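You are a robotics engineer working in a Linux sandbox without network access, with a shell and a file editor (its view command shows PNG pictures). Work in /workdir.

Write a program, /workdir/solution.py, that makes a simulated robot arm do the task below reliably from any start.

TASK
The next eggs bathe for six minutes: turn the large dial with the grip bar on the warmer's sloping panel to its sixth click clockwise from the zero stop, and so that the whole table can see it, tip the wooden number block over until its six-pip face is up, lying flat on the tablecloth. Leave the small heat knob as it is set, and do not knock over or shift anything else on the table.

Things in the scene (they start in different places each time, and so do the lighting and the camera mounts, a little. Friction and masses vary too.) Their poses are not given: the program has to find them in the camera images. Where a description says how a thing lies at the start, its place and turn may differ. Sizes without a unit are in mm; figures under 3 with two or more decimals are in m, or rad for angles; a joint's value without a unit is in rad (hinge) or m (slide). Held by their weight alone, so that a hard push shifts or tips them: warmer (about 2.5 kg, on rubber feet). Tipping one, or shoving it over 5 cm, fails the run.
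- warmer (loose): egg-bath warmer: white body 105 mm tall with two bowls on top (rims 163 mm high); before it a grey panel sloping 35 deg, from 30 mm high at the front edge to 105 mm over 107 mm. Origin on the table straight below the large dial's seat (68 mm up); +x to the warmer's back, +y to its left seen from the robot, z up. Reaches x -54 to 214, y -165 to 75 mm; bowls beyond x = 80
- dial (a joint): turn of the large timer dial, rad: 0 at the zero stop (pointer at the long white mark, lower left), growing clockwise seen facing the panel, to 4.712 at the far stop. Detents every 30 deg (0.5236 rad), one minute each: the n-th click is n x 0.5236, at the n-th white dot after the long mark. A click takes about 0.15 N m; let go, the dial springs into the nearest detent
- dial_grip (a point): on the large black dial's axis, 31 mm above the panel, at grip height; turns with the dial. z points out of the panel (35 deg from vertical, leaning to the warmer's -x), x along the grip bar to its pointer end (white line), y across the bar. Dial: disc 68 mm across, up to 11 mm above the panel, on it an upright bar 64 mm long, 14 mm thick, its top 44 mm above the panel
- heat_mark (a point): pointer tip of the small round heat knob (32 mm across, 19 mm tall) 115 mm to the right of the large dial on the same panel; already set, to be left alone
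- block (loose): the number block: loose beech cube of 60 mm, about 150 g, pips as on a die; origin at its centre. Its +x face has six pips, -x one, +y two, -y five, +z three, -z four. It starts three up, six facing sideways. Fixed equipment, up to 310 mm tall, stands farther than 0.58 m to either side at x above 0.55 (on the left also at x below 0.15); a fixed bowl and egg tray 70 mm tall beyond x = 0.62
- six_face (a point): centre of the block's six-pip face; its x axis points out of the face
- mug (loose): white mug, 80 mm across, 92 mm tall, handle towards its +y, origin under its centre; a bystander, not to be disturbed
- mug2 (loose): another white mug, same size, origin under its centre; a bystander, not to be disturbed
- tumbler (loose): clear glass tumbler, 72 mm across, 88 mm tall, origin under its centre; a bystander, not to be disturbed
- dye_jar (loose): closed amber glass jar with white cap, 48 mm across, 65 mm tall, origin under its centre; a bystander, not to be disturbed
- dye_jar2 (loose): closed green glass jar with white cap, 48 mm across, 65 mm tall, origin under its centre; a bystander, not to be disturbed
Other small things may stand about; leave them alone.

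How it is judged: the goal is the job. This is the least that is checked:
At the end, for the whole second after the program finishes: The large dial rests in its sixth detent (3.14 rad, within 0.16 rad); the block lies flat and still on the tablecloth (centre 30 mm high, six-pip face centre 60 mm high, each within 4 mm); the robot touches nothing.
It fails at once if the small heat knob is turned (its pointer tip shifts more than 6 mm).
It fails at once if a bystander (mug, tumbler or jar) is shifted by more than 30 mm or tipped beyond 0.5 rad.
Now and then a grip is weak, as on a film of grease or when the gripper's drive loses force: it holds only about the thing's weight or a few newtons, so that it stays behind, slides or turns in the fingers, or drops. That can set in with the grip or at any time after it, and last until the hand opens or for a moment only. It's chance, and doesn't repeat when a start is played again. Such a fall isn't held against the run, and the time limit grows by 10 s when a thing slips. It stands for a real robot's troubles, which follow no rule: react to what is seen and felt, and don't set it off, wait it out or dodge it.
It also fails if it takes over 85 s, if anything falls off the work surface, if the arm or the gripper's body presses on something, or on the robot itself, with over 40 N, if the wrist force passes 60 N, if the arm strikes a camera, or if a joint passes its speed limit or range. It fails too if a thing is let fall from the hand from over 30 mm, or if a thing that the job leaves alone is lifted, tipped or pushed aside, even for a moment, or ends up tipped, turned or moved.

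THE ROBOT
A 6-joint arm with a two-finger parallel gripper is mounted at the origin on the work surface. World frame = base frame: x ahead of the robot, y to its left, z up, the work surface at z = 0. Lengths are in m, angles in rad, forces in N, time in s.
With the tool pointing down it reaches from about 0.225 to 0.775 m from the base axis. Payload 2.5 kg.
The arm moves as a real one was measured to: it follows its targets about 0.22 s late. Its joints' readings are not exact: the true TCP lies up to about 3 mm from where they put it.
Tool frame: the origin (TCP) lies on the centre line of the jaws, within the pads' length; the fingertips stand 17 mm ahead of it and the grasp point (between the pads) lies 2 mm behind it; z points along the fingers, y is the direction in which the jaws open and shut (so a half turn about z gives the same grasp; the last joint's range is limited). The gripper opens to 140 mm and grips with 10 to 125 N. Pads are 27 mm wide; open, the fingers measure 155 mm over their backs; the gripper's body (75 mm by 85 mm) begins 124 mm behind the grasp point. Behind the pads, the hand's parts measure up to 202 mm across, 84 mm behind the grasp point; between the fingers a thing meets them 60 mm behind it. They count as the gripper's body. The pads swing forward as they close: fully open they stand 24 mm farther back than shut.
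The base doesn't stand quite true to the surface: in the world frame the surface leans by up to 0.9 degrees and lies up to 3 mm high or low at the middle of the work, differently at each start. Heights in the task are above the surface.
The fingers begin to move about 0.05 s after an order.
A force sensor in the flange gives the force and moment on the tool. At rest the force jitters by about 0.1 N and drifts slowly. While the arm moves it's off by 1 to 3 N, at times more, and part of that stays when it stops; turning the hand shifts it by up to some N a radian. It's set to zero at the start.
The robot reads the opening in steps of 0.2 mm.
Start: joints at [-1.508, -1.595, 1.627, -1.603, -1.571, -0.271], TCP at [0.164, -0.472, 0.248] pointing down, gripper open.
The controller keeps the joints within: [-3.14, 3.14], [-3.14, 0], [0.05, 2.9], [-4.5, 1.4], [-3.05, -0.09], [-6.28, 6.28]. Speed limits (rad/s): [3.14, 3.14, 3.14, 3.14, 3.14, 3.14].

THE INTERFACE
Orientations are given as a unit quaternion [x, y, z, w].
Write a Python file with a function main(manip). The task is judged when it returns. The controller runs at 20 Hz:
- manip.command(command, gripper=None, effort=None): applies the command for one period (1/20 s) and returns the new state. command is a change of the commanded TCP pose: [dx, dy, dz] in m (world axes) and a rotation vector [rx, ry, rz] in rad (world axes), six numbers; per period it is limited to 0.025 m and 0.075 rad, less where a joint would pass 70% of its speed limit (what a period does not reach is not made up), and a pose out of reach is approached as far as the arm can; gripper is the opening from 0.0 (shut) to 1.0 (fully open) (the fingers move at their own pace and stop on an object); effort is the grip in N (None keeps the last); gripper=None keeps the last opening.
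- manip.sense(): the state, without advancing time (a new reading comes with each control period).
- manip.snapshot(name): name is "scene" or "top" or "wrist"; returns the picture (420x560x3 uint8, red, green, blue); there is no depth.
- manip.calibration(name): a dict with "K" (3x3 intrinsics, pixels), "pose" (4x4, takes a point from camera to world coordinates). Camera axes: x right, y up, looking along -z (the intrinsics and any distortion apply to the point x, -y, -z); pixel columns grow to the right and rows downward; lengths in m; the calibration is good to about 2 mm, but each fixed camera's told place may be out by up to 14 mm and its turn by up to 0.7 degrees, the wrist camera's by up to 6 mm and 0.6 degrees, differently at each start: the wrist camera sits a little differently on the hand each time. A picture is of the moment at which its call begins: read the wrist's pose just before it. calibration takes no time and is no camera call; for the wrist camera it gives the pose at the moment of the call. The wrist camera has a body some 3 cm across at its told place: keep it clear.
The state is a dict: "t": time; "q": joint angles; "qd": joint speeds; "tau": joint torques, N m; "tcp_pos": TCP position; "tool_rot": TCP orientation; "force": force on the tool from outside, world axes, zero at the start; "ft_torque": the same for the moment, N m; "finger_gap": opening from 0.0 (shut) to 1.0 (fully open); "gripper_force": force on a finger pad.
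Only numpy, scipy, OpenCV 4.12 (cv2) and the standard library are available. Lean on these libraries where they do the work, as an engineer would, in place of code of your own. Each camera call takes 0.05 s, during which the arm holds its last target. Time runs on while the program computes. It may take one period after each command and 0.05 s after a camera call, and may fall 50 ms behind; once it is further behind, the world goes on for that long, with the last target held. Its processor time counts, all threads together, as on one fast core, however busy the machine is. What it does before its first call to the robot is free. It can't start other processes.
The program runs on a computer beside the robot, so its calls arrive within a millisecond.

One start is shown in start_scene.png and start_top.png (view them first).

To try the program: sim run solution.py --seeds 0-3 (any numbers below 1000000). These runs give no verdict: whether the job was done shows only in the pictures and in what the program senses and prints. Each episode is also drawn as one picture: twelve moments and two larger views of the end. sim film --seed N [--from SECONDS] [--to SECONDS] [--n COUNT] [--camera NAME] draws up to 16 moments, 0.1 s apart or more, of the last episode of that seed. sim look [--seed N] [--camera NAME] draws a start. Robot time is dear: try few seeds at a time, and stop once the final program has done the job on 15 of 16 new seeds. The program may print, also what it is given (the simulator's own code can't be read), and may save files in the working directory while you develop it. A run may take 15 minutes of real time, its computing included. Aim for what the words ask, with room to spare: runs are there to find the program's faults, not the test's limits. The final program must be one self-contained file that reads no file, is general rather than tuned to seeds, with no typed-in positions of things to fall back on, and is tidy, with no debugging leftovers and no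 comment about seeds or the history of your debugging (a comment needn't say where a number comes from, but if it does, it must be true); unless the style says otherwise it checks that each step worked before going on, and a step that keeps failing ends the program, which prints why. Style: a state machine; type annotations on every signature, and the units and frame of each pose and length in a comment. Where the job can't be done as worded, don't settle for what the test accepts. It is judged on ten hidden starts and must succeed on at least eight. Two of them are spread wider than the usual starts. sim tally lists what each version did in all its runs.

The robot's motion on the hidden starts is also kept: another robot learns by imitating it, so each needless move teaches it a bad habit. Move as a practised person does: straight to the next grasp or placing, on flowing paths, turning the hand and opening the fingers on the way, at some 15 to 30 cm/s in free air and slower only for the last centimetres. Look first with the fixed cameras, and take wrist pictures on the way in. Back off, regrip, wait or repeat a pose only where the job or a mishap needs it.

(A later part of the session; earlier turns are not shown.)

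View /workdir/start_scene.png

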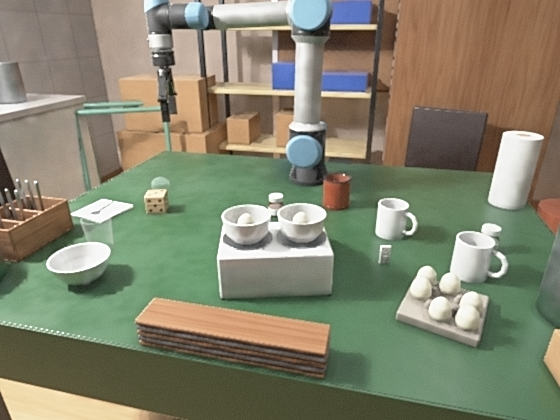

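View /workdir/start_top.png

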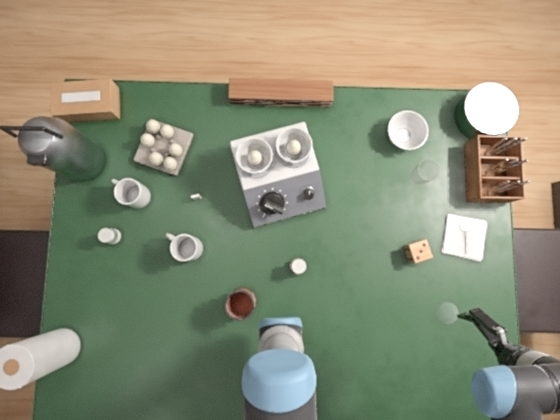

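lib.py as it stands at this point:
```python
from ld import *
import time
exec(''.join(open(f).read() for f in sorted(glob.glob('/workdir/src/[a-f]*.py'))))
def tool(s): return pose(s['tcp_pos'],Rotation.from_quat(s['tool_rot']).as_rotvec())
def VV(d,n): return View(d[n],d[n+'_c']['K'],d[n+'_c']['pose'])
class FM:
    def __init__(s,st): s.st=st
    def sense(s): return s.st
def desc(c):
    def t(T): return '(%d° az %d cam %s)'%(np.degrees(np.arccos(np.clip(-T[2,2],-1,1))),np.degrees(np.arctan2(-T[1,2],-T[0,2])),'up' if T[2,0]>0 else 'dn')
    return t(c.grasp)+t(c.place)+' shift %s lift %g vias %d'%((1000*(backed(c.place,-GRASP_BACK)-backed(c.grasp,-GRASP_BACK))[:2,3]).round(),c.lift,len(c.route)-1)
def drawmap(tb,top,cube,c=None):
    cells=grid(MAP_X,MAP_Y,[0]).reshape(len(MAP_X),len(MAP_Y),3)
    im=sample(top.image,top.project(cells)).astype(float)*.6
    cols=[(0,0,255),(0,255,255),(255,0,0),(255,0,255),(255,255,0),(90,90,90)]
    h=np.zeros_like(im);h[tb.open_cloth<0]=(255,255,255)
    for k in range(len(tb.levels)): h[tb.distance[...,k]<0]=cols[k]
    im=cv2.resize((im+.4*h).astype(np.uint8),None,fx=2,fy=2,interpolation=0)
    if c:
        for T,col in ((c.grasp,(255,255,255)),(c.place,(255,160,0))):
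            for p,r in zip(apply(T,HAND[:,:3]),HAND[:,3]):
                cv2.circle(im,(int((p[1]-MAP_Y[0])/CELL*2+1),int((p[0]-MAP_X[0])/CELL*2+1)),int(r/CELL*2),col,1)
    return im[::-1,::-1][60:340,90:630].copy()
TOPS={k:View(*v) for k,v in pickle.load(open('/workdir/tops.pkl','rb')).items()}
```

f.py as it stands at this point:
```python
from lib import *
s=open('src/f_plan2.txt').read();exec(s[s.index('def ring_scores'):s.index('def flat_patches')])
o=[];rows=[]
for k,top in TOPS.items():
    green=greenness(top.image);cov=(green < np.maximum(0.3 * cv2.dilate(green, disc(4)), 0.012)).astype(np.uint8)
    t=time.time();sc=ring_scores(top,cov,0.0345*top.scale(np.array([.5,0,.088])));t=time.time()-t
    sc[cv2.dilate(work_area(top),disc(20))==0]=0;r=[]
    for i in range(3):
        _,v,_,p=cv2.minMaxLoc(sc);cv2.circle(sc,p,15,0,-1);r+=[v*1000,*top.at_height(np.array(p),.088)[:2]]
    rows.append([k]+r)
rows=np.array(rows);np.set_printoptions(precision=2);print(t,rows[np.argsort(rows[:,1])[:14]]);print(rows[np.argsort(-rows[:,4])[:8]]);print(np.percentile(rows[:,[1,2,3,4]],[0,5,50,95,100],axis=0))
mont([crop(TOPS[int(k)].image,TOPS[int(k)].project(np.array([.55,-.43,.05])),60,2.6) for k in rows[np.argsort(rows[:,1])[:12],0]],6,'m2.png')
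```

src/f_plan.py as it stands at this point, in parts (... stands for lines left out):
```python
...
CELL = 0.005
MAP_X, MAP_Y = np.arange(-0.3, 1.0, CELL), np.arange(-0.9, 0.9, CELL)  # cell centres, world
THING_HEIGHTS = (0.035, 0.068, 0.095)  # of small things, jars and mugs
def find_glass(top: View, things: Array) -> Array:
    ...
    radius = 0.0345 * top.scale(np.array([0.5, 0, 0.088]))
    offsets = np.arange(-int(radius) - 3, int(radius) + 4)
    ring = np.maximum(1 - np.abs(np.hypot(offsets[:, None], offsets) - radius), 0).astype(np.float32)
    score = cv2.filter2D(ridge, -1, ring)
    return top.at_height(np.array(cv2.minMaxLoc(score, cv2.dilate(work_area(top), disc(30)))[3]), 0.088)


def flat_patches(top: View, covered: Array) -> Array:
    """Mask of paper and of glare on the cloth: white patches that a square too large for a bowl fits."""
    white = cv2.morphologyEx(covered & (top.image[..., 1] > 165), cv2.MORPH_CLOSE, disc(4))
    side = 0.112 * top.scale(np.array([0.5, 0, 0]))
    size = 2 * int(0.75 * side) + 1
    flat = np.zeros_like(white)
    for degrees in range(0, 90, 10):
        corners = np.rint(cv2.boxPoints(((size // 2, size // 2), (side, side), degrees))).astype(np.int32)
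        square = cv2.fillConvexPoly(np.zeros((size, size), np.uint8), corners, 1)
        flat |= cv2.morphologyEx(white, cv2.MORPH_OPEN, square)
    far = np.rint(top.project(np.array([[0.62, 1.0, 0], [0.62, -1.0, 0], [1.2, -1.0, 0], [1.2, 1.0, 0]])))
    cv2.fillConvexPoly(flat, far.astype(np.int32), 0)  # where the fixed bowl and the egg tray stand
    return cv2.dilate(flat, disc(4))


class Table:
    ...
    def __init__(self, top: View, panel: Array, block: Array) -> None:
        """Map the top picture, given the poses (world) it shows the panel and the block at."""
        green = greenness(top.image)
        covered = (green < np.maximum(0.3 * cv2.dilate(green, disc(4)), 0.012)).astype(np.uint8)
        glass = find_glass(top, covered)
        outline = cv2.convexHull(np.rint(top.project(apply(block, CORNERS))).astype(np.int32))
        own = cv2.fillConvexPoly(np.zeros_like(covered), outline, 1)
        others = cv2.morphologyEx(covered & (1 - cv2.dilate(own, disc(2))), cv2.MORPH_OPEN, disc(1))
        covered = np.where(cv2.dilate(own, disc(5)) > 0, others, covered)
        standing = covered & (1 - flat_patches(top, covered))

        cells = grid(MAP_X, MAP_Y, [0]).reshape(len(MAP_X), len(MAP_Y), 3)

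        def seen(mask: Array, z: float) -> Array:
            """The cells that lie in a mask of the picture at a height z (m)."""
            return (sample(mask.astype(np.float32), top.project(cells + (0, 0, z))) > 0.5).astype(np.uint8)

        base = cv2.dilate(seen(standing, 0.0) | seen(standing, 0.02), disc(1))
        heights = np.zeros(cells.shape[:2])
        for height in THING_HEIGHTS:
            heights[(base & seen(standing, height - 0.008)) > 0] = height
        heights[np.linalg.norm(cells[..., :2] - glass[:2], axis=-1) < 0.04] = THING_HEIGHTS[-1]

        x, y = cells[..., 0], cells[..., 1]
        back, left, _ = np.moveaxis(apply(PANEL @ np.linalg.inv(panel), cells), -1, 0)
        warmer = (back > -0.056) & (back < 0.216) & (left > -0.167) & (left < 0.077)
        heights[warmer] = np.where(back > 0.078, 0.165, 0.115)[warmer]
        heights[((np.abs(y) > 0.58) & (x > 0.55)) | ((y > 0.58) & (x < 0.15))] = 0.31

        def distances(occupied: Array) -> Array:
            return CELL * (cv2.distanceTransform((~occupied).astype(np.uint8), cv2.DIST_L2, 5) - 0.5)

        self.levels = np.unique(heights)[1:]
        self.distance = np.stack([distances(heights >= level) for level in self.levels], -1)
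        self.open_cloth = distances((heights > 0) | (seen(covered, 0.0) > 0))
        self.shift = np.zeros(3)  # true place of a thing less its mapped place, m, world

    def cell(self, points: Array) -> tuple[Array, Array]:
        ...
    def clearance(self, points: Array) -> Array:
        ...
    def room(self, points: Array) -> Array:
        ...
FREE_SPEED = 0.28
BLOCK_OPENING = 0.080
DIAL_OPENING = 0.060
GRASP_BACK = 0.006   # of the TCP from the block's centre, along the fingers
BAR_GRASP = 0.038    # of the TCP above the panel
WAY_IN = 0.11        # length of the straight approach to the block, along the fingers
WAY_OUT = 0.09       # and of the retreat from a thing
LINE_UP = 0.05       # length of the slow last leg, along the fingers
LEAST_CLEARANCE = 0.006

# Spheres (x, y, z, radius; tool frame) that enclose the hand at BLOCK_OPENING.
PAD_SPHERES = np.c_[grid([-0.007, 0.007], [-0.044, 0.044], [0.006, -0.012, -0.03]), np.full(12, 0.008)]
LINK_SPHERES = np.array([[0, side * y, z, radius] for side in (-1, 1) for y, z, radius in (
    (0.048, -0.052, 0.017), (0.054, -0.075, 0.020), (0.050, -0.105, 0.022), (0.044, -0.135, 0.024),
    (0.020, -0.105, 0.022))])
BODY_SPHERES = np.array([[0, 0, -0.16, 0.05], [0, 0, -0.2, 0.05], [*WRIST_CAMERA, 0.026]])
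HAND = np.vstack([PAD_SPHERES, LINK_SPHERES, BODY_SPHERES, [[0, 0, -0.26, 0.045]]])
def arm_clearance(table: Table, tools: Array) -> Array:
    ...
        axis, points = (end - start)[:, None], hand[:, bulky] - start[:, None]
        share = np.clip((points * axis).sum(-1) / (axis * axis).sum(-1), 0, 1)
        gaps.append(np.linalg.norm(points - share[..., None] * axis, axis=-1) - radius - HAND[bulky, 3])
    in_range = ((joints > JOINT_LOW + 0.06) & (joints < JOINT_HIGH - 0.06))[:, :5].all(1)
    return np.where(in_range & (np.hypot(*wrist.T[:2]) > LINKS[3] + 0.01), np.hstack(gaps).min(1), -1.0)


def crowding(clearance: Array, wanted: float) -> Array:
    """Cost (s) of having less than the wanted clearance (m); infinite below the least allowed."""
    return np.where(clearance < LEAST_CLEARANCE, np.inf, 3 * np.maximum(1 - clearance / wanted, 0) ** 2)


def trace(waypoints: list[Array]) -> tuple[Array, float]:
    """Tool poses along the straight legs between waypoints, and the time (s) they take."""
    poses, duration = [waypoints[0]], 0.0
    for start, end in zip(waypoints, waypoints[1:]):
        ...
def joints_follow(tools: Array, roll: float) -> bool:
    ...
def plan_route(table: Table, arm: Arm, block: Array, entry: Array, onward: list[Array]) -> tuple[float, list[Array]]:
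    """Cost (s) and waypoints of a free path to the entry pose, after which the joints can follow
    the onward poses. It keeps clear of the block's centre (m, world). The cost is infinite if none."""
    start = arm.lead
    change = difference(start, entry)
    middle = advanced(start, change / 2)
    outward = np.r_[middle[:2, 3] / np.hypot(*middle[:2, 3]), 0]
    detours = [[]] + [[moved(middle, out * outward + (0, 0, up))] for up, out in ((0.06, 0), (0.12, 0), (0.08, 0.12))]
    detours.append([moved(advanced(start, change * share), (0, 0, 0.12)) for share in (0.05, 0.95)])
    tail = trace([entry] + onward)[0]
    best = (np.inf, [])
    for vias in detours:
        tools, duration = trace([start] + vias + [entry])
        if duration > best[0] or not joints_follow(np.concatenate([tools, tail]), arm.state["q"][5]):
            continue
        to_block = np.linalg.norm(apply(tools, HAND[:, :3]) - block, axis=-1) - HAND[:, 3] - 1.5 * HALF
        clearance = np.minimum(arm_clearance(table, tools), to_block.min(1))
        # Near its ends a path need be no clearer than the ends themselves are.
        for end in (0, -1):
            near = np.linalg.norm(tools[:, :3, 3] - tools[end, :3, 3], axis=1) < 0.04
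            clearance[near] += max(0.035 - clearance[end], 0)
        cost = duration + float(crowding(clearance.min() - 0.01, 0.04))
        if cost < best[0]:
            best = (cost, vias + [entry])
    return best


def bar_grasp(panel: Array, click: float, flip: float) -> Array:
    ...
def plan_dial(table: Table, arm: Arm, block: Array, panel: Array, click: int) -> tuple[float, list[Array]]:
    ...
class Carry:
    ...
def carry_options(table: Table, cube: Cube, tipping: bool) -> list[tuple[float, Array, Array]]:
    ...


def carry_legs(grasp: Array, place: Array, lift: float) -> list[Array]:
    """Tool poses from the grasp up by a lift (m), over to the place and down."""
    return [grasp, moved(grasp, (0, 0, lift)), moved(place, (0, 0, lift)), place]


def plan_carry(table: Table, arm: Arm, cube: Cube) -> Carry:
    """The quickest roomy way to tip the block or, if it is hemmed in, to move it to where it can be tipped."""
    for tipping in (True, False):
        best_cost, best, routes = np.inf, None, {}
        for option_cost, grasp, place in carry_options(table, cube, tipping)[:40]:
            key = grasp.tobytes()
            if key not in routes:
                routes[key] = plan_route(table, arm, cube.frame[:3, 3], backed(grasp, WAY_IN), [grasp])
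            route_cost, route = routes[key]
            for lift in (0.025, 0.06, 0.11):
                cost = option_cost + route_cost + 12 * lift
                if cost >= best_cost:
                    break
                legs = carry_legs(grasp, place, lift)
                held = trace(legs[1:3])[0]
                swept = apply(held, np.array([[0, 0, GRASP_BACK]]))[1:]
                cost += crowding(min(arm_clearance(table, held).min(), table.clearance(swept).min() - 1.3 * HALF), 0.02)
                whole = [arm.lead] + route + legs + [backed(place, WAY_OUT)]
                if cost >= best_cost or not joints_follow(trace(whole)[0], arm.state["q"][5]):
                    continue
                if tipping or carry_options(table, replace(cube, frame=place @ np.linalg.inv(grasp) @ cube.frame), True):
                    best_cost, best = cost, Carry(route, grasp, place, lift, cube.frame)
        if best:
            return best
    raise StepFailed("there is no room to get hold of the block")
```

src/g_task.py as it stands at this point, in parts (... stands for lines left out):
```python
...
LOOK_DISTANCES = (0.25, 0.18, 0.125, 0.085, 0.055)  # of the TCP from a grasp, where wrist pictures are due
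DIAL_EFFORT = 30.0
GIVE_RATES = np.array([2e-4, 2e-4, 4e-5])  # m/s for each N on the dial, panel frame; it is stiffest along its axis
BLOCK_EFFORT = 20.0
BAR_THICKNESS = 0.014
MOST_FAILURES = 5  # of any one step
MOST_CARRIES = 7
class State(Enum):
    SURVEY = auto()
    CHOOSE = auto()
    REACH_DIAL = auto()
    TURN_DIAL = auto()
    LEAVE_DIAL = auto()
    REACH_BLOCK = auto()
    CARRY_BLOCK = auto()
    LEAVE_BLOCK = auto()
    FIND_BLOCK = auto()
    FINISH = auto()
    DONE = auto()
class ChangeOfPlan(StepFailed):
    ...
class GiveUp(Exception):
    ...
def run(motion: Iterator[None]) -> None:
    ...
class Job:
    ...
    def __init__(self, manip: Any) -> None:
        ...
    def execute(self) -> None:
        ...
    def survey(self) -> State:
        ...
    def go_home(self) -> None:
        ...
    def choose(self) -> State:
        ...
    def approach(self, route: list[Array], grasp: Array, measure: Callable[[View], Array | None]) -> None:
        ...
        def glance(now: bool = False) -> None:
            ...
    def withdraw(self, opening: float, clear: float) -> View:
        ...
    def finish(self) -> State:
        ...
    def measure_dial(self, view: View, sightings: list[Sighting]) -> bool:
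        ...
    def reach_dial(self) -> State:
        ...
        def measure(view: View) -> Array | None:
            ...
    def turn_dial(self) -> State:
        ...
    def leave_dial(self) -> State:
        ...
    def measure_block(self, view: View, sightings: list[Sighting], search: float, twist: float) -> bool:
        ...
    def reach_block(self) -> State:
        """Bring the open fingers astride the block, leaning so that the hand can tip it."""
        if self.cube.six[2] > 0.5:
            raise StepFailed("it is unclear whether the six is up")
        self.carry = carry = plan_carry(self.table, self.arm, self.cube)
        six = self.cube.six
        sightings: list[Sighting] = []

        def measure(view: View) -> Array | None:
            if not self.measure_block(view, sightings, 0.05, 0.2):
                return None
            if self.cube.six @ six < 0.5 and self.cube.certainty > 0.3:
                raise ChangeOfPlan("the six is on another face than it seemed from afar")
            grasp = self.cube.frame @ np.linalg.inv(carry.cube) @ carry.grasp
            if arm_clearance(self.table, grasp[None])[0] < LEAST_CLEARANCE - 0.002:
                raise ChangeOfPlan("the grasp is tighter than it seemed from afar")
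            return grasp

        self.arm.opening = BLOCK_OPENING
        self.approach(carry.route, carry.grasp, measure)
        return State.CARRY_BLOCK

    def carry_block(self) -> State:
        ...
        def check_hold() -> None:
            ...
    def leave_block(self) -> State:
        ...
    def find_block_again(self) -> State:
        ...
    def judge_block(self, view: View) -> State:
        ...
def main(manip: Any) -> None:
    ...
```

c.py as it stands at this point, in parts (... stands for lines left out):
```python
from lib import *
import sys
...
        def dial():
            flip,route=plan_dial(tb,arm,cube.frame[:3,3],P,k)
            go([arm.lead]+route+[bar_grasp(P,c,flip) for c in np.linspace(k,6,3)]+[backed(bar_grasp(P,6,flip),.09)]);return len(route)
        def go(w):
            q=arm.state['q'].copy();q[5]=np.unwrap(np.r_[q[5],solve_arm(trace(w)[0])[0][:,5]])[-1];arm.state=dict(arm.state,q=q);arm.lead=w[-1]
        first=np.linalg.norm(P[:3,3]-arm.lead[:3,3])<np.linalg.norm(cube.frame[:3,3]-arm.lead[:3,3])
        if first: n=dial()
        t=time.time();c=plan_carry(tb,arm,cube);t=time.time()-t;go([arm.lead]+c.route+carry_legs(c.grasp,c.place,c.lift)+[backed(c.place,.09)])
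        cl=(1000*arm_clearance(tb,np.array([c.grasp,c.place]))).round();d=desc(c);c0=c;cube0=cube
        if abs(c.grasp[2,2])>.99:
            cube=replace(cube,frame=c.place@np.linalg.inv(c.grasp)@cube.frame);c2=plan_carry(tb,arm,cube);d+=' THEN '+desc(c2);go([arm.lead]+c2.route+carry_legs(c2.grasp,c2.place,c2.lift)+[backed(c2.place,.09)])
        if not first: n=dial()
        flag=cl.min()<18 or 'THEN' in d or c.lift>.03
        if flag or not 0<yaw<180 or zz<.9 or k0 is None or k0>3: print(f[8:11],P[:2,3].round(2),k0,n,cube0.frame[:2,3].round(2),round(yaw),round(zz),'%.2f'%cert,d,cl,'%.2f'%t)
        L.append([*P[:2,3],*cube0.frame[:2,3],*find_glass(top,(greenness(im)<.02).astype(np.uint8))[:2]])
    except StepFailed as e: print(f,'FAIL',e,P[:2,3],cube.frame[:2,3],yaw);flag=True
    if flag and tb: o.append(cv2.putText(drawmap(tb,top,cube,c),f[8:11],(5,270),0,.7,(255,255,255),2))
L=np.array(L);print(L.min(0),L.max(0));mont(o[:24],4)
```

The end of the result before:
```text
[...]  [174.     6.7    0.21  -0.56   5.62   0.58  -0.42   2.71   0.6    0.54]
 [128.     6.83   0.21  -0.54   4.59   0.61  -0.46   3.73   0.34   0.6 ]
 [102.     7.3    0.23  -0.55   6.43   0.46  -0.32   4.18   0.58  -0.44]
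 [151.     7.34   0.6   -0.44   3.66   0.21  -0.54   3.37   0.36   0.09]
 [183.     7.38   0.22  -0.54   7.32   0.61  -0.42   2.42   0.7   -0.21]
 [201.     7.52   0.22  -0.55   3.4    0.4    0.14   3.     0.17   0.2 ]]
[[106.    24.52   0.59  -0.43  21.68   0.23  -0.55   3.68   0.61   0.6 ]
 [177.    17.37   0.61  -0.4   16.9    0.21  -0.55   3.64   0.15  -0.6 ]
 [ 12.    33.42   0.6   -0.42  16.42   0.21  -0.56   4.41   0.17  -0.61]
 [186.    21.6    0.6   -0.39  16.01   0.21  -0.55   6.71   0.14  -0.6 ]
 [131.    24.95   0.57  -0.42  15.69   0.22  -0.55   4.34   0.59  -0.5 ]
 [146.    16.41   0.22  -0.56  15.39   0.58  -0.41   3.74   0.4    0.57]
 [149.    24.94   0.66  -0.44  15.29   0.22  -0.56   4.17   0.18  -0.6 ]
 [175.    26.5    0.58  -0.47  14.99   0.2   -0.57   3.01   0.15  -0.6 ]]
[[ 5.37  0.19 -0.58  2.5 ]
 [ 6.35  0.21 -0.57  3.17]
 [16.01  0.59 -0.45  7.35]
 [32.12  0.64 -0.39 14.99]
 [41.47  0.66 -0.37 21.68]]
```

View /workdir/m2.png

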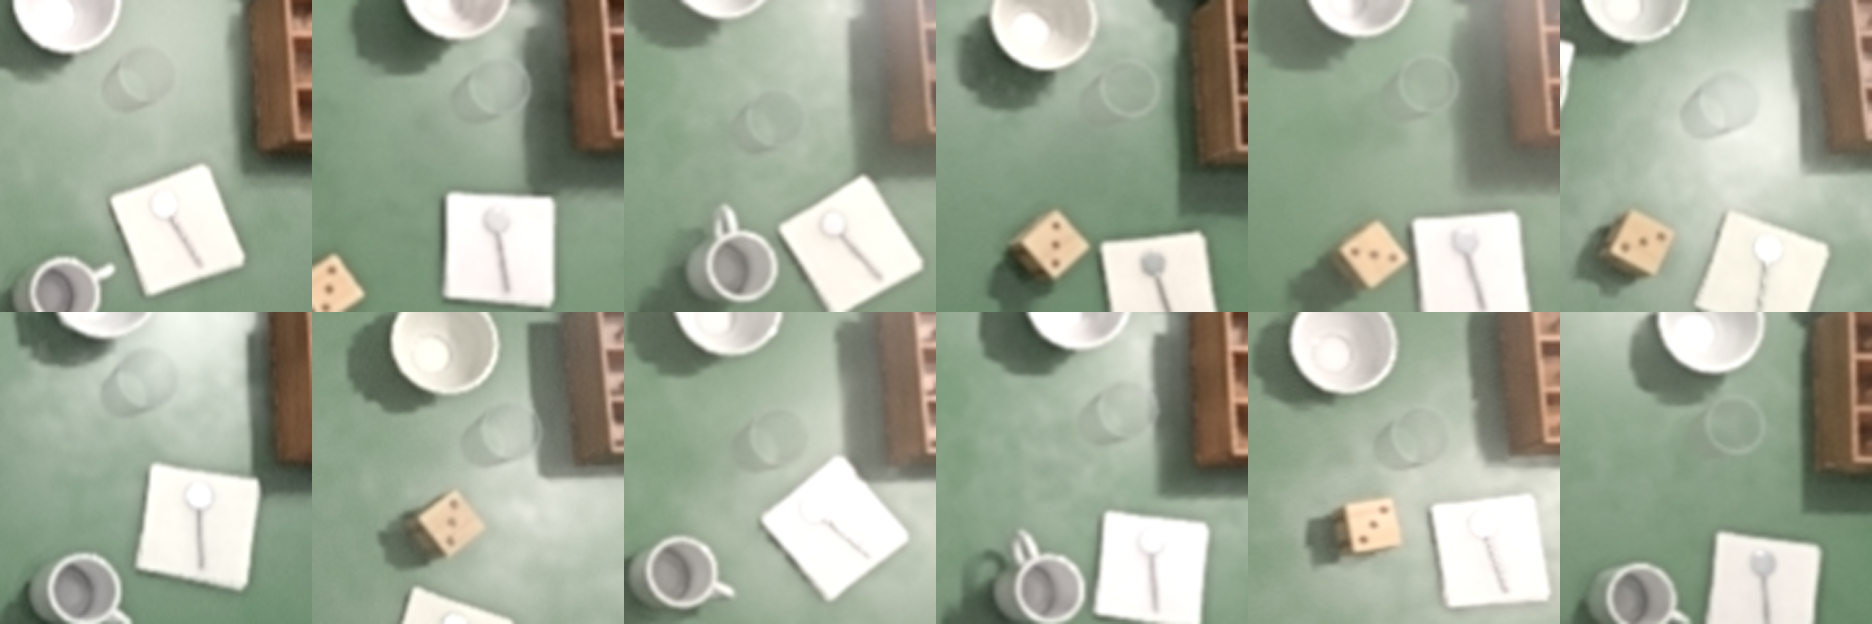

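```bash
cd /workdir; mv src/f_plan2.txt src/f_plan.py; python3 - <<'E'
s=open('src/f_plan.py').read()
def R(a,b):
    global s
    assert s.count(a)==1,a
    s=s.replace(a,b)
a=s.index("def ring_scores");b=s.index("def flat_patches")
s=s[:a]+'''def find_glass(top: View, covered: Array) -> list[Array]:
    """Rim centres (m, world) of the clear things: the two most complete faint rings on open cloth."""
    grey = cv2.GaussianBlur(np.log(brightness(top.image) + 10), (0, 0), 1.0)
    xx, xy, yy = (cv2.Sobel(grey, -1, dx, 2 - dx, scale=-0.25) for dx in (2, 1, 0))
    solid = cv2.dilate(cv2.morphologyEx(covered, cv2.MORPH_OPEN, disc(2)), disc(2)) > 0
    radius = 0.0345 * top.scale(np.array([0.5, 0, 0.088]))
    ridges = []
    for cos, sin in circle(np.arange(16) * np.pi / 8):
        across = np.where(solid, 0, cos * cos * xx + 2 * cos * sin * xy + sin * sin * yy).astype(np.float32)
        to_centre = np.array([[1, 0, -radius * cos], [0, 1, -radius * sin]])
        ridges.append(cv2.warpAffine(across, to_centre, grey.shape[::-1]))
    score = np.sort(np.stack(ridges, -1), axis=-1)[..., 2:8].mean(-1)
    score[solid | (cv2.dilate(work_area(top), disc(15)) == 0)] = 0
    rims = []
    for _ in range(2):
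        _, strength, _, pixel = cv2.minMaxLoc(score)
        cv2.circle(score, pixel, int(2 * radius), 0, -1)
        if strength > 0.003:
            rims.append(top.at_height(np.array(pixel), 0.088))
    return rims


'''+s[b:]
R('''        heights[np.linalg.norm(cells[..., :2] - glass[:2], axis=-1) < 0.04] = THING_HEIGHTS[-1]
''','''        for rim in glass:
            heights[np.linalg.norm(cells[..., :2] - rim[:2], axis=-1) < 0.04] = THING_HEIGHTS[-1]
''')
R('''def crowding(clearance: Array, wanted: float) -> Array:
    """Cost (s) of having less than the wanted clearance (m); infinite below the least allowed."""
    return np.where(clearance < LEAST_CLEARANCE, np.inf, 3 * np.maximum(1 - clearance / wanted, 0) ** 2)''',
'''def crowding(clearance: Array, wanted: float) -> Array:
    """Cost (s) of having less than the wanted clearance (m): steep when tight, infinite below the least."""
    cost = 3 * np.maximum(1 - clearance / wanted, 0) ** 2 + 1000 * np.maximum(TIGHT_CLEARANCE - clearance, 0)
    return np.where(clearance < LEAST_CLEARANCE, np.inf, cost)''')
R("LEAST_CLEARANCE = 0.006\n","TIGHT_CLEARANCE = 0.012\nLEAST_CLEARANCE = 0.004\nEXTRA_CARRY = 4.0    # s that a second pick and place costs\n")
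a=s.index('def plan_carry')
s=s[:a]+'''def plan_carry(table: Table, arm: Arm, cube: Cube, may_move: bool) -> Carry:
    """The quickest roomy way to tip the block or, if it is hemmed in and may_move is set, to move
    it to where it can be tipped."""
    best_cost, best = np.inf, None
    for tipping in (True, False):
        if not tipping and best and (not may_move or best_cost < EXTRA_CARRY + 3):
            break
        routes: dict[bytes, tuple[float, list[Array]]] = {}
        for option_cost, grasp, place in carry_options(table, cube, tipping)[:40 if tipping else 12]:
            key = grasp.tobytes()
            if key not in routes:
                routes[key] = plan_route(table, arm, cube.frame[:3, 3], backed(grasp, WAY_IN), [grasp])
            route_cost, route = routes[key]
            option_cost += route_cost + (0 if tipping else EXTRA_CARRY)
            if not tipping and option_cost < best_cost:
                later = carry_options(table, replace(cube, frame=place @ np.linalg.inv(grasp) @ cube.frame), True)
                option_cost += later[0][0] if later else np.inf
            for lift in (0.025, 0.06, 0.11):
                cost = option_cost + 12 * lift
                if cost >= best_cost:
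                    break
                legs = carry_legs(grasp, place, lift)
                held = trace(legs[1:3])[0]
                swept = apply(held, np.array([[0, 0, GRASP_BACK]]))[1:]
                cost += crowding(min(arm_clearance(table, held).min(), table.clearance(swept).min() - 1.3 * HALF), 0.02)
                whole = [arm.lead] + route + legs + [backed(place, WAY_OUT)]
                if cost < best_cost and joints_follow(trace(whole)[0], arm.state["q"][5]):
                    best_cost, best = cost, Carry(route, grasp, place, lift, cube.frame)
    if best is None:
        raise StepFailed("there is no room to get hold of the block")
    return best

'''
R('''    detours.append([moved(advanced(start, change * share), (0, 0, 0.12)) for share in (0.05, 0.95)])
''','''    rise, descent = (moved(advanced(start, change * share), (0, 0, 0.12)) for share in (0.1, 0.9))
    detours += [[rise], [descent], [rise, descent], [rise, moved(middle, 0.12 * outward + (0, 0, 0.14))]]
''')
open('src/f_plan.py','w').write(s)
s=open('src/g_task.py').read()
R("plan_carry(self.table, self.arm, self.cube)","plan_carry(self.table, self.arm, self.cube, may_move=self.carries < 2)")
R("LEAST_CLEARANCE - 0.002","LEAST_CLEARANCE")
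open('src/g_task.py','w').write(s)
s=open('c.py').read()
a=s.index("g=lambda");b=s.index("    c=tb=None")
s=s[:a]+"for f,top in TOPS.items():\n    im=top.image;f='looks/t_%03d'%f;sc=replace(VV(ref,'scene'),image=np.zeros_like(im))\n"+s[b:]
s=s.replace("plan_carry(tb,arm,cube)","plan_carry(tb,arm,cube,True)").replace(",*find_glass(top,(greenness(im)<.02).astype(np.uint8))[:2]","")
s=s.replace("print(f,'FAIL'","pickle.dump((tb,arm.lead,arm.state,cube,P,k),open('fail.pkl','wb'));print(f,'FAIL'").replace("pickle.dump((tb,arm.lead,arm.state,cube,P,k),open('fail.pkl','wb'));","FF.append((tb,arm,cube,P,k));").replace("o=[];L=[]","o=[];L=[];FF=[]")
s+='''
for tb,arm,cube,P,k in FF:
  for flip in (0,np.pi):
    g=bar_grasp(P,k,flip);e=moved(backed(g,.05),(0,0,.06));T=trace([arm.lead,e])[0][::3];print(arm.state['q'][5],(arm_clearance(tb,T)*1000).round(),solve_arm(T)[0][::2].round(2))
'''
open('c.py','w').write(s)
E
python3 c.py
```

```text
104 [0.57 0.01] 1 1 [0.47 0.47] 84 1 0.16 (0° az 83 cam dn)(0° az 114 cam dn) shift [-69. -40.] lift 0.025 vias 0 THEN (44° az 114 cam dn)(45° az -65 cam up) shift [0. 0.] lift 0.025 vias 1 [21. 66.] 0.30
106 [0.58 0.  ] 2 1 [0.48 0.25] 70 1 0.00 (0° az -20 cam dn)(0° az -20 cam dn) shift [-69.  40.] lift 0.025 vias 0 THEN (35° az 70 cam dn)(55° az -110 cam up) shift [0. 0.] lift 0.025 vias 0 [39. 66.] 0.28
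107 [0.58 0.01] 1 2 [ 0.39 -0.32] 124 1 0.11 (17° az 124 cam dn)(72° az -116 cam up) shift [113.  65.] lift 0.11 vias 1 [20. 26.] 0.06
109 [0.48 0.11] 1 1 [0.5  0.38] 66 1 0.08 (0° az -114 cam dn)(0° az -84 cam dn) shift [-69. -40.] lift 0.025 vias 0 THEN (44° az 96 cam up)(45° az -144 cam dn) shift [0. 0.] lift 0.025 vias 1 [44. 65.] 0.37
111 [0.49 0.02] 3 1 [0.51 0.3 ] -68 1 0.00 (44° az 112 cam dn)(45° az -128 cam up) shift [0. 0.] lift 0.025 vias 1 [15. 49.] 0.04
looks/t_115 FAIL there is no clear path to the dial [0.4881 0.0022] [ 0.4566 -0.2769] 114.00000000000001
117 [ 0.49 -0.11] 3 2 [ 0.38 -0.31] 102 1 0.09 (0° az -78 cam dn)(0° az -78 cam dn) shift [-113.  -65.] lift 0.025 vias 0 THEN (45° az 102 cam up)(45° az -78 cam dn) shift [0. 0.] lift 0.025 vias 1 [13. 66.] 0.16
121 [0.49 0.09] None 2 [ 0.38 -0.28] 62 1 0.04 (35° az 62 cam dn)(54° az -118 cam up) shift [0. 0.] lift 0.025 vias 0 [51. 41.] 0.03
122 [0.6  0.03] None 1 [0.37 0.36] 74 1 0.05 (44° az 74 cam dn)(45° az -106 cam up) shift [0. 0.] lift 0.025 vias 1 [20. 49.] 0.03
124 [ 0.57 -0.04] 3 1 [0.49 0.45] 84 1 0.19 (0° az -96 cam dn)(0° az -96 cam dn) shift [-113.  -65.] lift 0.025 vias 1 THEN (44° az 84 cam up)(45° az -96 cam dn) shift [0. 0.] lift 0.025 vias 1 [29. 58.] 0.21
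looks/t_125 FAIL there is no clear path to the dial [ 0.4699 -0.0579] [ 0.4218 -0.3039] 112.0
131 [0.58 0.  ] 3 1 [0.38 0.38] 106 1 0.06 (44° az 106 cam dn)(45° az -74 cam up) shift [0. 0.] lift 0.025 vias 1 [16. 49.] 0.06
133 [ 0.56 -0.01] 1 2 [ 0.52 -0.24] 156 1 0.14 (0° az -114 cam dn)(0° az -114 cam dn) shift [-69. -40.] lift 0.025 vias 0 THEN (44° az 156 cam dn)(45° az -24 cam up) shift [-35.  20.] lift 0.025 vias 1 [36. 66.] 0.22
135 [0.52 0.04] 2 1 [0.49 0.43] 104 1 0.07 (35° az 104 cam dn)(54° az -106 cam up) shift [0. 0.] lift 0.025 vias 1 [16. 23.] 0.05
138 [ 0.57 -0.03] 3 2 [ 0.43 -0.39] 40 1 0.01 (0° az -50 cam dn)(0° az -50 cam dn) shift [113.  65.] lift 0.025 vias 0 THEN (24° az 39 cam dn)(65° az -140 cam up) shift [  0. -40.] lift 0.025 vias 1 [52. 66.] 0.13
139 [0.63 0.04] 2 1 [0.38 0.35] 78 1 0.04 (0° az -102 cam dn)(0° az -102 cam dn) shift [-35.  20.] lift 0.025 vias 0 THEN (44° az 78 cam up)(45° az -132 cam dn) shift [0. 0.] lift 0.025 vias 1 [58. 57.] 0.26
140 [0.47 0.03] None 1 [0.48 0.41] 46 1 0.03 (0° az -134 cam dn)(0° az -164 cam dn) shift [-40. -69.] lift 0.025 vias 1 THEN (34° az 16 cam up)(55° az 166 cam dn) shift [0. 0.] lift 0.025 vias 0 [16. 62.] 0.33
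143 [0.51 0.04] 1 2 [ 0.31 -0.37] 32 1 0.04 (0° az -58 cam dn)(0° az -58 cam dn) shift [165.  95.] lift 0.11 vias 0 THEN (44° az 32 cam dn)(45° az -148 cam up) shift [0. 0.] lift 0.025 vias 1 [22. 66.] 0.14
148 [0.56 0.13] 0 2 [ 0.39 -0.31] 52 1 0.02 (0° az -128 cam dn)(0° az -98 cam dn) shift [-113.  -65.] lift 0.11 vias 0 THEN (44° az 81 cam up)(45° az -68 cam dn) shift [0. 0.] lift 0.025 vias 0 [ 7. 66.] 0.20
150 [0.53 0.18] 2 1 [0.42 0.46] 38 1 0.04 (0° az -52 cam dn)(0° az -82 cam dn) shift [-40. -69.] lift 0.025 vias 1 THEN (45° az 8 cam up)(45° az -172 cam dn) shift [0. 0.] lift 0.025 vias 1 [27. 62.] 0.26
155 [0.53 0.13] 2 2 [ 0.49 -0.4 ] 152 1 0.08 (0° az -118 cam dn)(0° az -118 cam dn) shift [-130.    0.] lift 0.11 vias 0 THEN (44° az 151 cam up)(45° az 1 cam dn) shift [-20. -35.] lift 0.025 vias 1 [ 8. 66.] 0.33
156 [ 0.53 -0.05] None 2 [ 0.39 -0.38] 96 1 0.21 (0° az -84 cam dn)(0° az -84 cam dn) shift [-130.    0.] lift 0.11 vias 0 THEN (45° az 96 cam up)(45° az -114 cam dn) shift [0. 0.] lift 0.025 vias 1 [22. 40.] 0.26
160 [0.62 0.01] 2 1 [0.52 0.4 ] 66 1 0.11 (0° az -24 cam dn)(0° az 5 cam dn) shift [-113.  -65.] lift 0.025 vias 0 THEN (35° az 96 cam dn)(54° az -84 cam up) shift [0. 0.] lift 0.025 vias 1 [34. 66.] 0.20
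161 [0.62 0.07] 2 2 [ 0.45 -0.39] 50 1 0.07 (0° az -40 cam dn)(0° az -10 cam dn) shift [-190.    0.] lift 0.11 vias 0 THEN (45° az 80 cam up)(45° az -130 cam dn) shift [0. 0.] lift 0.025 vias 1 [29. 66.] 0.23
174 [0.59 0.08] 2 1 [0.48 0.29] 106 1 0.01 (0° az 15 cam dn)(0° az 15 cam dn) shift [-69. -40.] lift 0.025 vias 1 THEN (44° az 106 cam dn)(45° az -74 cam up) shift [0. 0.] lift 0.025 vias 1 [57. 66.] 0.23
176 [ 0.49 -0.  ] None 2 [ 0.49 -0.36] 56 1 0.07 (0° az -124 cam dn)(0° az -94 cam dn) shift [-165.   95.] lift 0.11 vias 0 THEN (35° az 86 cam up)(54° az -94 cam dn) shift [0. 0.] lift 0.025 vias 0 [17. 66.] 0.26
177 [0.47 0.09] None 1 [0.36 0.24] -56 1 0.00 (35° az 124 cam dn)(54° az 34 cam up) shift [0. 0.] lift 0.025 vias 0 [53. 41.] 0.04
looks/t_179 FAIL there is no room to get hold of the block [0.4979 0.2018] [ 0.4237 -0.3531] 134.0
182 [0.6  0.07] 2 1 [0.47 0.27] 66 1 0.00 (17° az 66 cam dn)(72° az -114 cam up) shift [  -0. -190.] lift 0.06 vias 1 [12. 19.] 0.06
187 [0.51 0.02] 0 1 [0.34 0.31] 72 1 0.04 (44° az 72 cam dn)(45° az -78 cam up) shift [0. 0.] lift 0.025 vias 1 [16. 43.] 0.04
188 [0.52 0.05] 0 1 [0.53 0.32] 84 1 0.05 (24° az 84 cam dn)(65° az 23 cam up) shift [-165.  -95.] lift 0.025 vias 1 [32. 16.] 0.12
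190 [ 0.51 -0.07] 1 1 [0.5  0.47] 58 1 0.13 (0° az 148 cam dn)(0° az 178 cam dn) shift [ -65. -113.] lift 0.025 vias 0 THEN (35° az 88 cam dn)(54° az -92 cam up) shift [0. 0.] lift 0.025 vias 1 [46. 57.] 0.14
191 [0.58 0.18] 3 1 [0.4  0.44] 126 1 0.03 (0° az -54 cam dn)(0° az -24 cam dn) shift [  0. -80.] lift 0.025 vias 0 THEN (44° az 156 cam up)(45° az 5 cam dn) shift [0. 0.] lift 0.025 vias 0 [36. 66.] 0.17
195 [ 0.47 -0.08] 2 2 [ 0.5  -0.37] 116 1 0.12 (0° az -64 cam dn)(0° az -94 cam dn) shift [-190.    0.] lift 0.11 vias 0 THEN (44° az 86 cam up)(45° az -94 cam dn) shift [0. 0.] lift 0.025 vias 1 [22. 66.] 0.36
200 [0.58 0.04] 1 1 [0.49 0.23] -118 1 0.00 (35° az 62 cam dn)(54° az -118 cam up) shift [-40.  69.] lift 0.025 vias 0 [48. 25.] 0.06
201 [ 0.57 -0.08] 2 1 [0.36 0.36] 86 1 0.05 (35° az 86 cam dn)(55° az -94 cam up) shift [-35.  20.] lift 0.025 vias 1 [16. 34.] 0.07
204 [0.54 0.09] 2 1 [0.46 0.25] 36 1 0.02 (35° az 36 cam dn)(54° az -114 cam up) shift [-35.  20.] lift 0.025 vias 1 [17. 24.] 0.05
207 [0.62 0.16] 1 2 [ 0.43 -0.35] 72 1 0.10 (0° az -18 cam dn)(0° az -18 cam dn) shift [113.  65.] lift 0.025 vias 0 THEN (44° az 72 cam dn)(45° az -108 cam up) shift [ 0. 40.] lift 0.025 vias 1 [24. 66.] 0.23
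210 [ 0.49 -0.02] 0 2 [ 0.4 -0.2] 114 1 0.03 (44° az 114 cam up)(45° az -66 cam dn) shift [-35. -20.] lift 0.025 vias 0 [14. 48.] 0.05
211 [0.63 0.01] 2 1 [0.5  0.38] 86 1 0.07 (0° az -94 cam dn)(0° az -94 cam dn) shift [-69. -40.] lift 0.025 vias 0 THEN (45° az 86 cam up)(45° az -64 cam dn) shift [0. 0.] lift 0.025 vias 1 [36. 61.] 0.32
214 [0.46 0.13] 1 2 [ 0.47 -0.21] 44 1 0.01 (0° az -46 cam dn)(0° az -46 cam dn) shift [80.  0.] lift 0.025 vias 0 THEN (35° az 44 cam dn)(54° az -136 cam up) shift [0. 0.] lift 0.025 vias 1 [52. 66.] 0.10
looks/t_006 FAIL there is no clear path to the dial [ 0.5284 -0.0086] [ 0.4437 -0.4405] 114.00000000000001
012 [0.45 0.19] 1 2 [ 0.52 -0.35] 44 1 0.04 (0° az -46 cam dn)(0° az -46 cam dn) shift [-40.  69.] lift 0.025 vias 0 THEN (44° az 44 cam dn)(45° az -136 cam up) shift [0. 0.] lift 0.025 vias 1 [49. 66.] 0.17
014 [0.5 0. ] 1 1 [0.52 0.43] 106 1 0.04 (0° az -164 cam dn)(0° az -164 cam dn) shift [-35. -20.] lift 0.025 vias 1 THEN (44° az 106 cam dn)(45° az -74 cam up) shift [-40.   0.] lift 0.025 vias 0 [55. 52.] 0.14
022 [0.58 0.01] 0 1 [0.51 0.46] 124 1 0.05 (0° az 124 cam dn)(0° az 124 cam dn) shift [ -95. -165.] lift 0.025 vias 1 THEN (44° az 124 cam dn)(45° az -55 cam up) shift [0. 0.] lift 0.025 vias 0 [23. 66.] 0.10
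023 [ 0.61 -0.01] 1 1 [0.54 0.43] 24 1 0.06 (0° az -156 cam dn)(0° az -156 cam dn) shift [-165.  -95.] lift 0.025 vias 1 THEN (44° az 24 cam up)(45° az -156 cam dn) shift [0. 0.] lift 0.025 vias 1 [54. 59.] 0.21
[ 0.4232 -0.1068  0.3013 -0.4507] [0.6398 0.2047 0.5521 0.4703]
3.366463175128746 [36. 67. 38. 11. 27. 47.] [[-1.18 -0.62  0.92 -0.78 -1.12 -2.92]
 [-1.15 -1.33  1.79 -1.45 -0.99 -2.7 ]
 [-0.97 -2.    2.3  -1.96 -0.99 -2.25]]
3.366463175128746 [36. 55. 59. 31. 37. -8.  0. 22. 46.] [[-1.18 -0.62  0.92 -0.78 -1.12 -2.92]
 [-1.3  -0.96  1.56 -1.01 -0.83 -2.4 ]
 [-1.41 -1.46  2.19 -1.39 -0.59 -1.65]
 [-1.36 -2.21  2.62 -1.88 -0.56 -0.33]
 [-0.63 -2.27  2.51 -2.39 -1.2   1.26]]
3.586971573266425 [54. 65. 23. 35. 46.] [[-1.76 -1.21  2.14 -1.47 -0.65 -2.7 ]
 [-1.6  -1.9   2.45 -1.69 -0.71 -2.4 ]
 [-1.03 -2.31  2.46 -2.05 -1.   -1.71]]
3.586971573266425 [54. 60. 40. 30. 43. 40. 34. 47.] [[-1.76 -1.21  2.14 -1.47 -0.65 -2.7 ]
 [-1.83 -1.69  2.56 -1.67 -0.53 -1.83]
 [-1.75 -2.45  2.72 -1.66 -0.57 -0.62]
 [-1.18 -2.46  2.61 -2.14 -0.91  0.87]]
-0.271308 [70. 70. 70. 70. 70. 70. 69. 67. 65. 60. 53.] [[-1.51 -1.59  1.63 -1.6  -1.57 -0.27]
 [-1.34 -1.97  1.99 -1.74 -1.55 -0.53]
 [-1.02 -2.26  2.2  -1.81 -1.56 -0.65]
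 [-0.43 -2.29  2.3  -1.98 -1.71 -0.53]
 [ 0.13 -2.07  2.29 -2.22 -1.89 -0.46]
 [ 0.44 -1.77  2.18 -2.45 -1.98 -0.64]]
-0.271308 [70. 70. 70. 70. 70. 70. 70. 70. 61. 45. 38.] [[-1.51 -1.59  1.63 -1.6  -1.57 -0.27]
 [-1.44 -1.89  1.9  -1.59 -1.44 -0.02]
 [-1.28 -2.2   2.12 -1.58 -1.33  0.32]
 [-0.84 -2.39  2.28 -1.76 -1.33  0.97]
 [-0.08 -2.18  2.34 -2.22 -1.64  1.87]
 [ 0.44 -1.77  2.18 -2.45 -1.98  2.5 ]]
4.698254400509451 [31. -8. -6. 19. 23. 31. 40. 56.] [[-1.68 -1.04  2.24 -2.77 -0.31 -1.58]
 [-1.59 -1.46  2.48 -2.6  -0.49 -1.75]
 [-1.35 -1.93  2.59 -2.47 -0.7  -1.67]
 [-0.84 -2.12  2.5  -2.46 -1.06 -1.36]]
4.698254400509451 [31. -8. -8. -6. 50. 36. 37. 56.] [[-1.68 -1.04  2.24 -2.77 -0.31 -1.58]
 [-1.56 -1.36  2.66 -3.38 -0.55 -0.42]
 [-1.16 -1.94  2.71 -3.01 -0.97  0.55]
 [-0.67 -2.08  2.49 -2.58 -1.28  1.51]]
```

```bash
cd /workdir; python3 - <<'E'
s=open('src/f_plan.py').read()
def R(a,b):
    global s
    assert s.count(a)==1,a
    s=s.replace(a,b)
R('''    solid = cv2.dilate(cv2.morphologyEx(covered, cv2.MORPH_OPEN, disc(2)), disc(2)) > 0
''','''    solid = cv2.dilate(cv2.morphologyEx(covered, cv2.MORPH_OPEN, disc(2)), disc(2))
''')
R("score[solid | (cv2.dilate(work_area(top), disc(15)) == 0)] = 0","score[(cv2.dilate(solid, disc(radius - 2)) > 0) | (cv2.dilate(work_area(top), disc(15)) == 0)] = 0")
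R("strength > 0.003","strength > 0.004")
a=s.index("    middle = advanced(start, change / 2)");b=s.index("    tail = trace(")
s=s[:a]+'''    middle = advanced(start, change / 2)
    outward = np.r_[middle[:2, 3] / np.hypot(*middle[:2, 3]), 0]
    # Half way, the hand may also point straight down, having spun either way round.
    steep = upright(*middle[:3, 3], yaw_of(middle) if abs(middle[2, 0]) < 0.7 else
                    np.arctan2(middle[1, 1], middle[0, 1]) + np.pi / 2) @ pose(rotvec=(np.pi, 0, 0))
    detours = [[]] + [[moved(via, out * outward + (0, 0, up))]
                      for via in (middle, steep, steep @ upright(0, 0, 0, np.pi))
                      for up, out in ((0.06, 0), (0.12, 0), (0.1, 0.1))]
    rise, descent = (moved(advanced(start, change * share), (0, 0, 0.12)) for share in (0.1, 0.9))
    detours += [[rise], [rise, descent], [rise, moved(steep, 0.1 * outward + (0, 0, 0.14))]]
'''+s[b:]
R('''    steep = upright(*middle[:3, 3], yaw_of(middle) if abs(middle[2, 0]) < 0.7 else
                    np.arctan2(middle[1, 1], middle[0, 1]) + np.pi / 2) @ pose(rotvec=(np.pi, 0, 0))
''','''    steep = advanced(middle, np.r_[0, 0, 0, Rotation.align_vectors([0, 0, -1], middle[:3, 2])[0].as_rotvec()])
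''')
open('src/f_plan.py','w').write(s)
E
python3 c.py | cut -c1-230; cat > f.py <<'E'
from lib import *
miss=[];odd=[]
for k,top in TOPS.items():
    green=greenness(top.image);cov=(green < np.maximum(0.3 * cv2.dilate(green, disc(4)), 0.012)).astype(np.uint8)
    r=find_glass(top,cov);t=[p for p in r if np.hypot(p[0]-.6,p[1]+.43)<.09]
    if not t: miss.append(k)
    odd+=[(k,p[:2].round(2)) for p in r if np.hypot(p[0]-.6,p[1]+.43)>.09 and np.hypot(p[0]-.21,p[1]+.55)>.06]
print(miss,odd)
E
python3 f.py
```

```text
104 [0.57 0.01] 1 1 [0.47 0.47] 84 1 0.16 (0° az 83 cam dn)(0° az 114 cam dn) shift [-69. -40.] lift 0.025 vias 0 THEN (44° az 114 cam dn)(45° az -65 cam up) shift [0. 0.] lift 0.025 vias 1 [21. 66.] 0.30
106 [0.58 0.  ] 2 1 [0.48 0.25] 70 1 0.00 (0° az -20 cam dn)(0° az -20 cam dn) shift [-69.  40.] lift 0.025 vias 0 THEN (35° az 70 cam dn)(55° az -110 cam up) shift [0. 0.] lift 0.025 vias 0 [39. 66.] 0.35
109 [0.48 0.11] 1 1 [0.5  0.38] 66 1 0.08 (0° az -114 cam dn)(0° az -84 cam dn) shift [-69. -40.] lift 0.025 vias 0 THEN (44° az 96 cam up)(45° az -144 cam dn) shift [0. 0.] lift 0.025 vias 1 [44. 65.] 0.46
110 [0.62 0.14] 3 1 [0.5  0.43] 126 1 0.03 (35° az 126 cam up)(55° az -84 cam dn) shift [-40.   0.] lift 0.025 vias 1 [15. 37.] 0.10
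111 [0.49 0.02] 3 1 [0.51 0.3 ] -68 1 0.00 (44° az 112 cam dn)(45° az -128 cam up) shift [0. 0.] lift 0.025 vias 1 [15. 49.] 0.06
115 [0.49 0.  ] 2 2 [ 0.48 -0.24] 114 1 0.14 (0° az -66 cam dn)(0° az -66 cam dn) shift [-20. -35.] lift 0.025 vias 0 THEN (24° az 114 cam dn)(65° az -96 cam up) shift [0. 0.] lift 0.025 vias 1 [32. 66.] 0.27
117 [ 0.49 -0.11] 3 2 [ 0.38 -0.31] 102 1 0.09 (0° az -78 cam dn)(0° az -78 cam dn) shift [-113.  -65.] lift 0.025 vias 0 THEN (45° az 102 cam up)(45° az -78 cam dn) shift [0. 0.] lift 0.025 vias 1 [13. 66.] 0.21
121 [0.49 0.09] None 2 [ 0.38 -0.28] 62 1 0.04 (35° az 62 cam dn)(54° az -118 cam up) shift [0. 0.] lift 0.025 vias 0 [51. 41.] 0.04
122 [0.6  0.03] None 1 [0.37 0.36] 74 1 0.05 (44° az 74 cam dn)(45° az -106 cam up) shift [0. 0.] lift 0.025 vias 1 [20. 49.] 0.07
124 [ 0.57 -0.04] 3 1 [0.49 0.45] 84 1 0.19 (0° az -96 cam dn)(0° az -96 cam dn) shift [-113.  -65.] lift 0.025 vias 1 THEN (44° az 84 cam up)(45° az -96 cam dn) shift [0. 0.] lift 0.025 vias 1 [29. 58.] 0.29
125 [ 0.47 -0.06] 3 2 [ 0.42 -0.3 ] 112 1 0.11 (17° az 112 cam dn)(72° az -158 cam up) shift [0. 0.] lift 0.025 vias 0 [12. 26.] 0.05
131 [0.58 0.  ] 3 1 [0.38 0.38] 106 1 0.06 (44° az 106 cam dn)(45° az -74 cam up) shift [0. 0.] lift 0.025 vias 1 [16. 49.] 0.11
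133 [ 0.56 -0.01] 1 2 [ 0.52 -0.24] 156 1 0.14 (0° az -114 cam dn)(0° az -114 cam dn) shift [-69. -40.] lift 0.025 vias 0 THEN (44° az 156 cam dn)(45° az -24 cam up) shift [-35.  20.] lift 0.025 vias 1 [36. 66.] 0.24
135 [0.52 0.04] 2 1 [0.49 0.43] 104 1 0.07 (35° az 104 cam dn)(54° az -106 cam up) shift [0. 0.] lift 0.025 vias 1 [16. 23.] 0.08
140 [0.47 0.03] None 1 [0.48 0.41] 46 1 0.03 (0° az -134 cam dn)(0° az -164 cam dn) shift [-40. -69.] lift 0.025 vias 1 THEN (34° az 16 cam up)(55° az 166 cam dn) shift [0. 0.] lift 0.025 vias 0 [16. 62.] 0.40
150 [0.53 0.18] 2 1 [0.42 0.46] 38 1 0.04 (0° az -52 cam dn)(0° az -82 cam dn) shift [-40. -69.] lift 0.025 vias 1 THEN (45° az 8 cam up)(45° az -172 cam dn) shift [0. 0.] lift 0.025 vias 1 [27. 62.] 0.24
156 [ 0.53 -0.05] None 2 [ 0.39 -0.38] 96 1 0.21 (44° az 96 cam up)(45° az -84 cam dn) shift [20. 35.] lift 0.025 vias 0 [40. 35.] 0.03
160 [0.62 0.01] 2 1 [0.52 0.4 ] 66 1 0.11 (0° az -24 cam dn)(0° az 5 cam dn) shift [-113.  -65.] lift 0.025 vias 0 THEN (35° az 96 cam dn)(54° az -84 cam up) shift [0. 0.] lift 0.025 vias 1 [34. 66.] 0.21
161 [0.62 0.07] 2 2 [ 0.45 -0.39] 50 1 0.07 (0° az -40 cam dn)(0° az -10 cam dn) shift [-190.    0.] lift 0.11 vias 0 THEN (45° az 80 cam up)(45° az -130 cam dn) shift [0. 0.] lift 0.025 vias 1 [29. 66.] 0.24
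175 [0.59 0.04] 1 1 [0.39 0.31] 50 1 0.02 (35° az 50 cam up)(54° az -70 cam dn) shift [0. 0.] lift 0.025 vias 1 [17. 41.] 0.07
176 [ 0.49 -0.  ] None 2 [ 0.49 -0.36] 56 1 0.07 (35° az 56 cam dn)(54° az -124 cam up) shift [0. 0.] lift 0.025 vias 0 [52. 35.] 0.06
177 [0.47 0.09] None 1 [0.36 0.24] -56 1 0.00 (35° az 124 cam dn)(54° az 34 cam up) shift [0. 0.] lift 0.025 vias 0 [53. 41.] 0.05
182 [0.6  0.07] 2 1 [0.47 0.27] 66 1 0.00 (17° az 66 cam dn)(72° az -114 cam up) shift [  -0. -190.] lift 0.06 vias 1 [12. 19.] 0.07
187 [0.51 0.02] 0 1 [0.34 0.31] 72 1 0.04 (44° az 72 cam dn)(45° az -78 cam up) shift [0. 0.] lift 0.025 vias 1 [16. 43.] 0.06
188 [0.52 0.05] 0 1 [0.53 0.32] 84 1 0.05 (24° az 84 cam dn)(65° az 23 cam up) shift [-165.  -95.] lift 0.025 vias 1 [32. 16.] 0.12
190 [ 0.51 -0.07] 1 1 [0.5  0.47] 58 1 0.13 (0° az 148 cam dn)(0° az 178 cam dn) shift [ -65. -113.] lift 0.025 vias 0 THEN (35° az 88 cam dn)(54° az -92 cam up) shift [0. 0.] lift 0.025 vias 1 [46. 57.] 0.20
191 [0.58 0.18] 3 1 [0.4  0.44] 126 1 0.03 (17° az 126 cam dn)(72° az 5 cam up) shift [-165.  -95.] lift 0.025 vias 1 [15. 26.] 0.05
200 [0.58 0.04] 1 1 [0.49 0.23] -118 1 0.00 (35° az 62 cam dn)(54° az -118 cam up) shift [-40.  69.] lift 0.025 vias 0 [48. 25.] 0.08
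201 [ 0.57 -0.08] 2 1 [0.36 0.36] 86 1 0.05 (35° az 86 cam dn)(55° az -94 cam up) shift [0. 0.] lift 0.025 vias 1 [16. 41.] 0.06
204 [0.54 0.09] 2 1 [0.46 0.25] 36 1 0.02 (35° az 36 cam dn)(54° az -114 cam up) shift [-35.  20.] lift 0.025 vias 1 [17. 24.] 0.07
207 [0.62 0.16] 1 2 [ 0.43 -0.35] 72 1 0.10 (0° az -18 cam dn)(0° az -18 cam dn) shift [113.  65.] lift 0.025 vias 0 THEN (44° az 72 cam dn)(45° az -108 cam up) shift [ 0. 40.] lift 0.025 vias 1 [24. 66.] 0.23
210 [ 0.49 -0.02] 0 2 [ 0.4 -0.2] 114 1 0.03 (44° az 114 cam up)(45° az -66 cam dn) shift [-35. -20.] lift 0.025 vias 0 [14. 48.] 0.07
211 [0.63 0.01] 2 1 [0.5  0.38] 86 1 0.07 (17° az 86 cam dn)(72° az -64 cam up) shift [-165.   95.] lift 0.025 vias 0 [13. 26.] 0.04
214 [0.46 0.13] 1 2 [ 0.47 -0.21] 44 1 0.01 (0° az -46 cam dn)(0° az -46 cam dn) shift [80.  0.] lift 0.025 vias 0 THEN (35° az 44 cam dn)(54° az -136 cam up) shift [0. 0.] lift 0.025 vias 1 [52. 66.] 0.11
012 [0.45 0.19] 1 2 [ 0.52 -0.35] 44 1 0.04 (0° az -46 cam dn)(0° az -46 cam dn) shift [-40.  69.] lift 0.025 vias 0 THEN (44° az 44 cam dn)(45° az -136 cam up) shift [0. 0.] lift 0.025 vias 1 [49. 66.] 0.18
014 [0.5 0. ] 1 1 [0.52 0.43] 106 1 0.04 (0° az -164 cam dn)(0° az -164 cam dn) shift [-35. -20.] lift 0.025 vias 1 THEN (44° az 106 cam dn)(45° az -74 cam up) shift [-40.   0.] lift 0.025 vias 0 [55. 52.] 0.13
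022 [0.58 0.01] 0 1 [0.51 0.46] 124 1 0.05 (0° az 124 cam dn)(0° az 124 cam dn) shift [ -95. -165.] lift 0.025 vias 1 THEN (44° az 124 cam dn)(45° az -55 cam up) shift [0. 0.] lift 0.025 vias 0 [23. 66.] 0.10
023 [ 0.61 -0.01] 1 1 [0.54 0.43] 24 1 0.06 (0° az -156 cam dn)(0° az -156 cam dn) shift [-165.  -95.] lift 0.025 vias 1 THEN (44° az 24 cam up)(45° az -156 cam dn) shift [0. 0.] lift 0.025 vias 1 [54. 59.] 0.20
[ 0.4232 -0.1068  0.3013 -0.4507] [0.6398 0.2047 0.5521 0.4703]
[101, 105, 119, 126, 143, 152, 201, 206, 210, 17] [(108, array([0.56, 0.6 ])), (111, array([ 0.68, -0.23])), (117, array([ 0.36, -0.21])), (129, array([ 0.74, -0.23])), (146, array([ 0.39, -0.29])), (150, array([0.41, 0.61])), (154, array([0.35, 0.01])), (159, array([ 0.34, -0.17])), (160, array([ 0.49, -0.58])), (161, array([ 0.41, -0.3 ])), (168, array([0.32, 0.06])), (185, array([ 0.34, -0.07])), (186, array([0.41, 0.02])), (191, array([0.41, 0.09])), (203, array([0.35, 0.07])), (205, array([0.42, 0.09])), (207, array([ 0.37, -0.31])), (216, array([ 0.42, -0.01])), (218, array([ 0.35, -0.  ])), (0, array([0.35, 0.16])), (2, array([0.38, 0.05])), (4, array([0.38, 0.06])), (7, array([ 0.34, -0.02])), (8, array([0.34, 0.03])), (20, array([0.37, 0.54])), (22, array([0.31, 0.15]))]
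```

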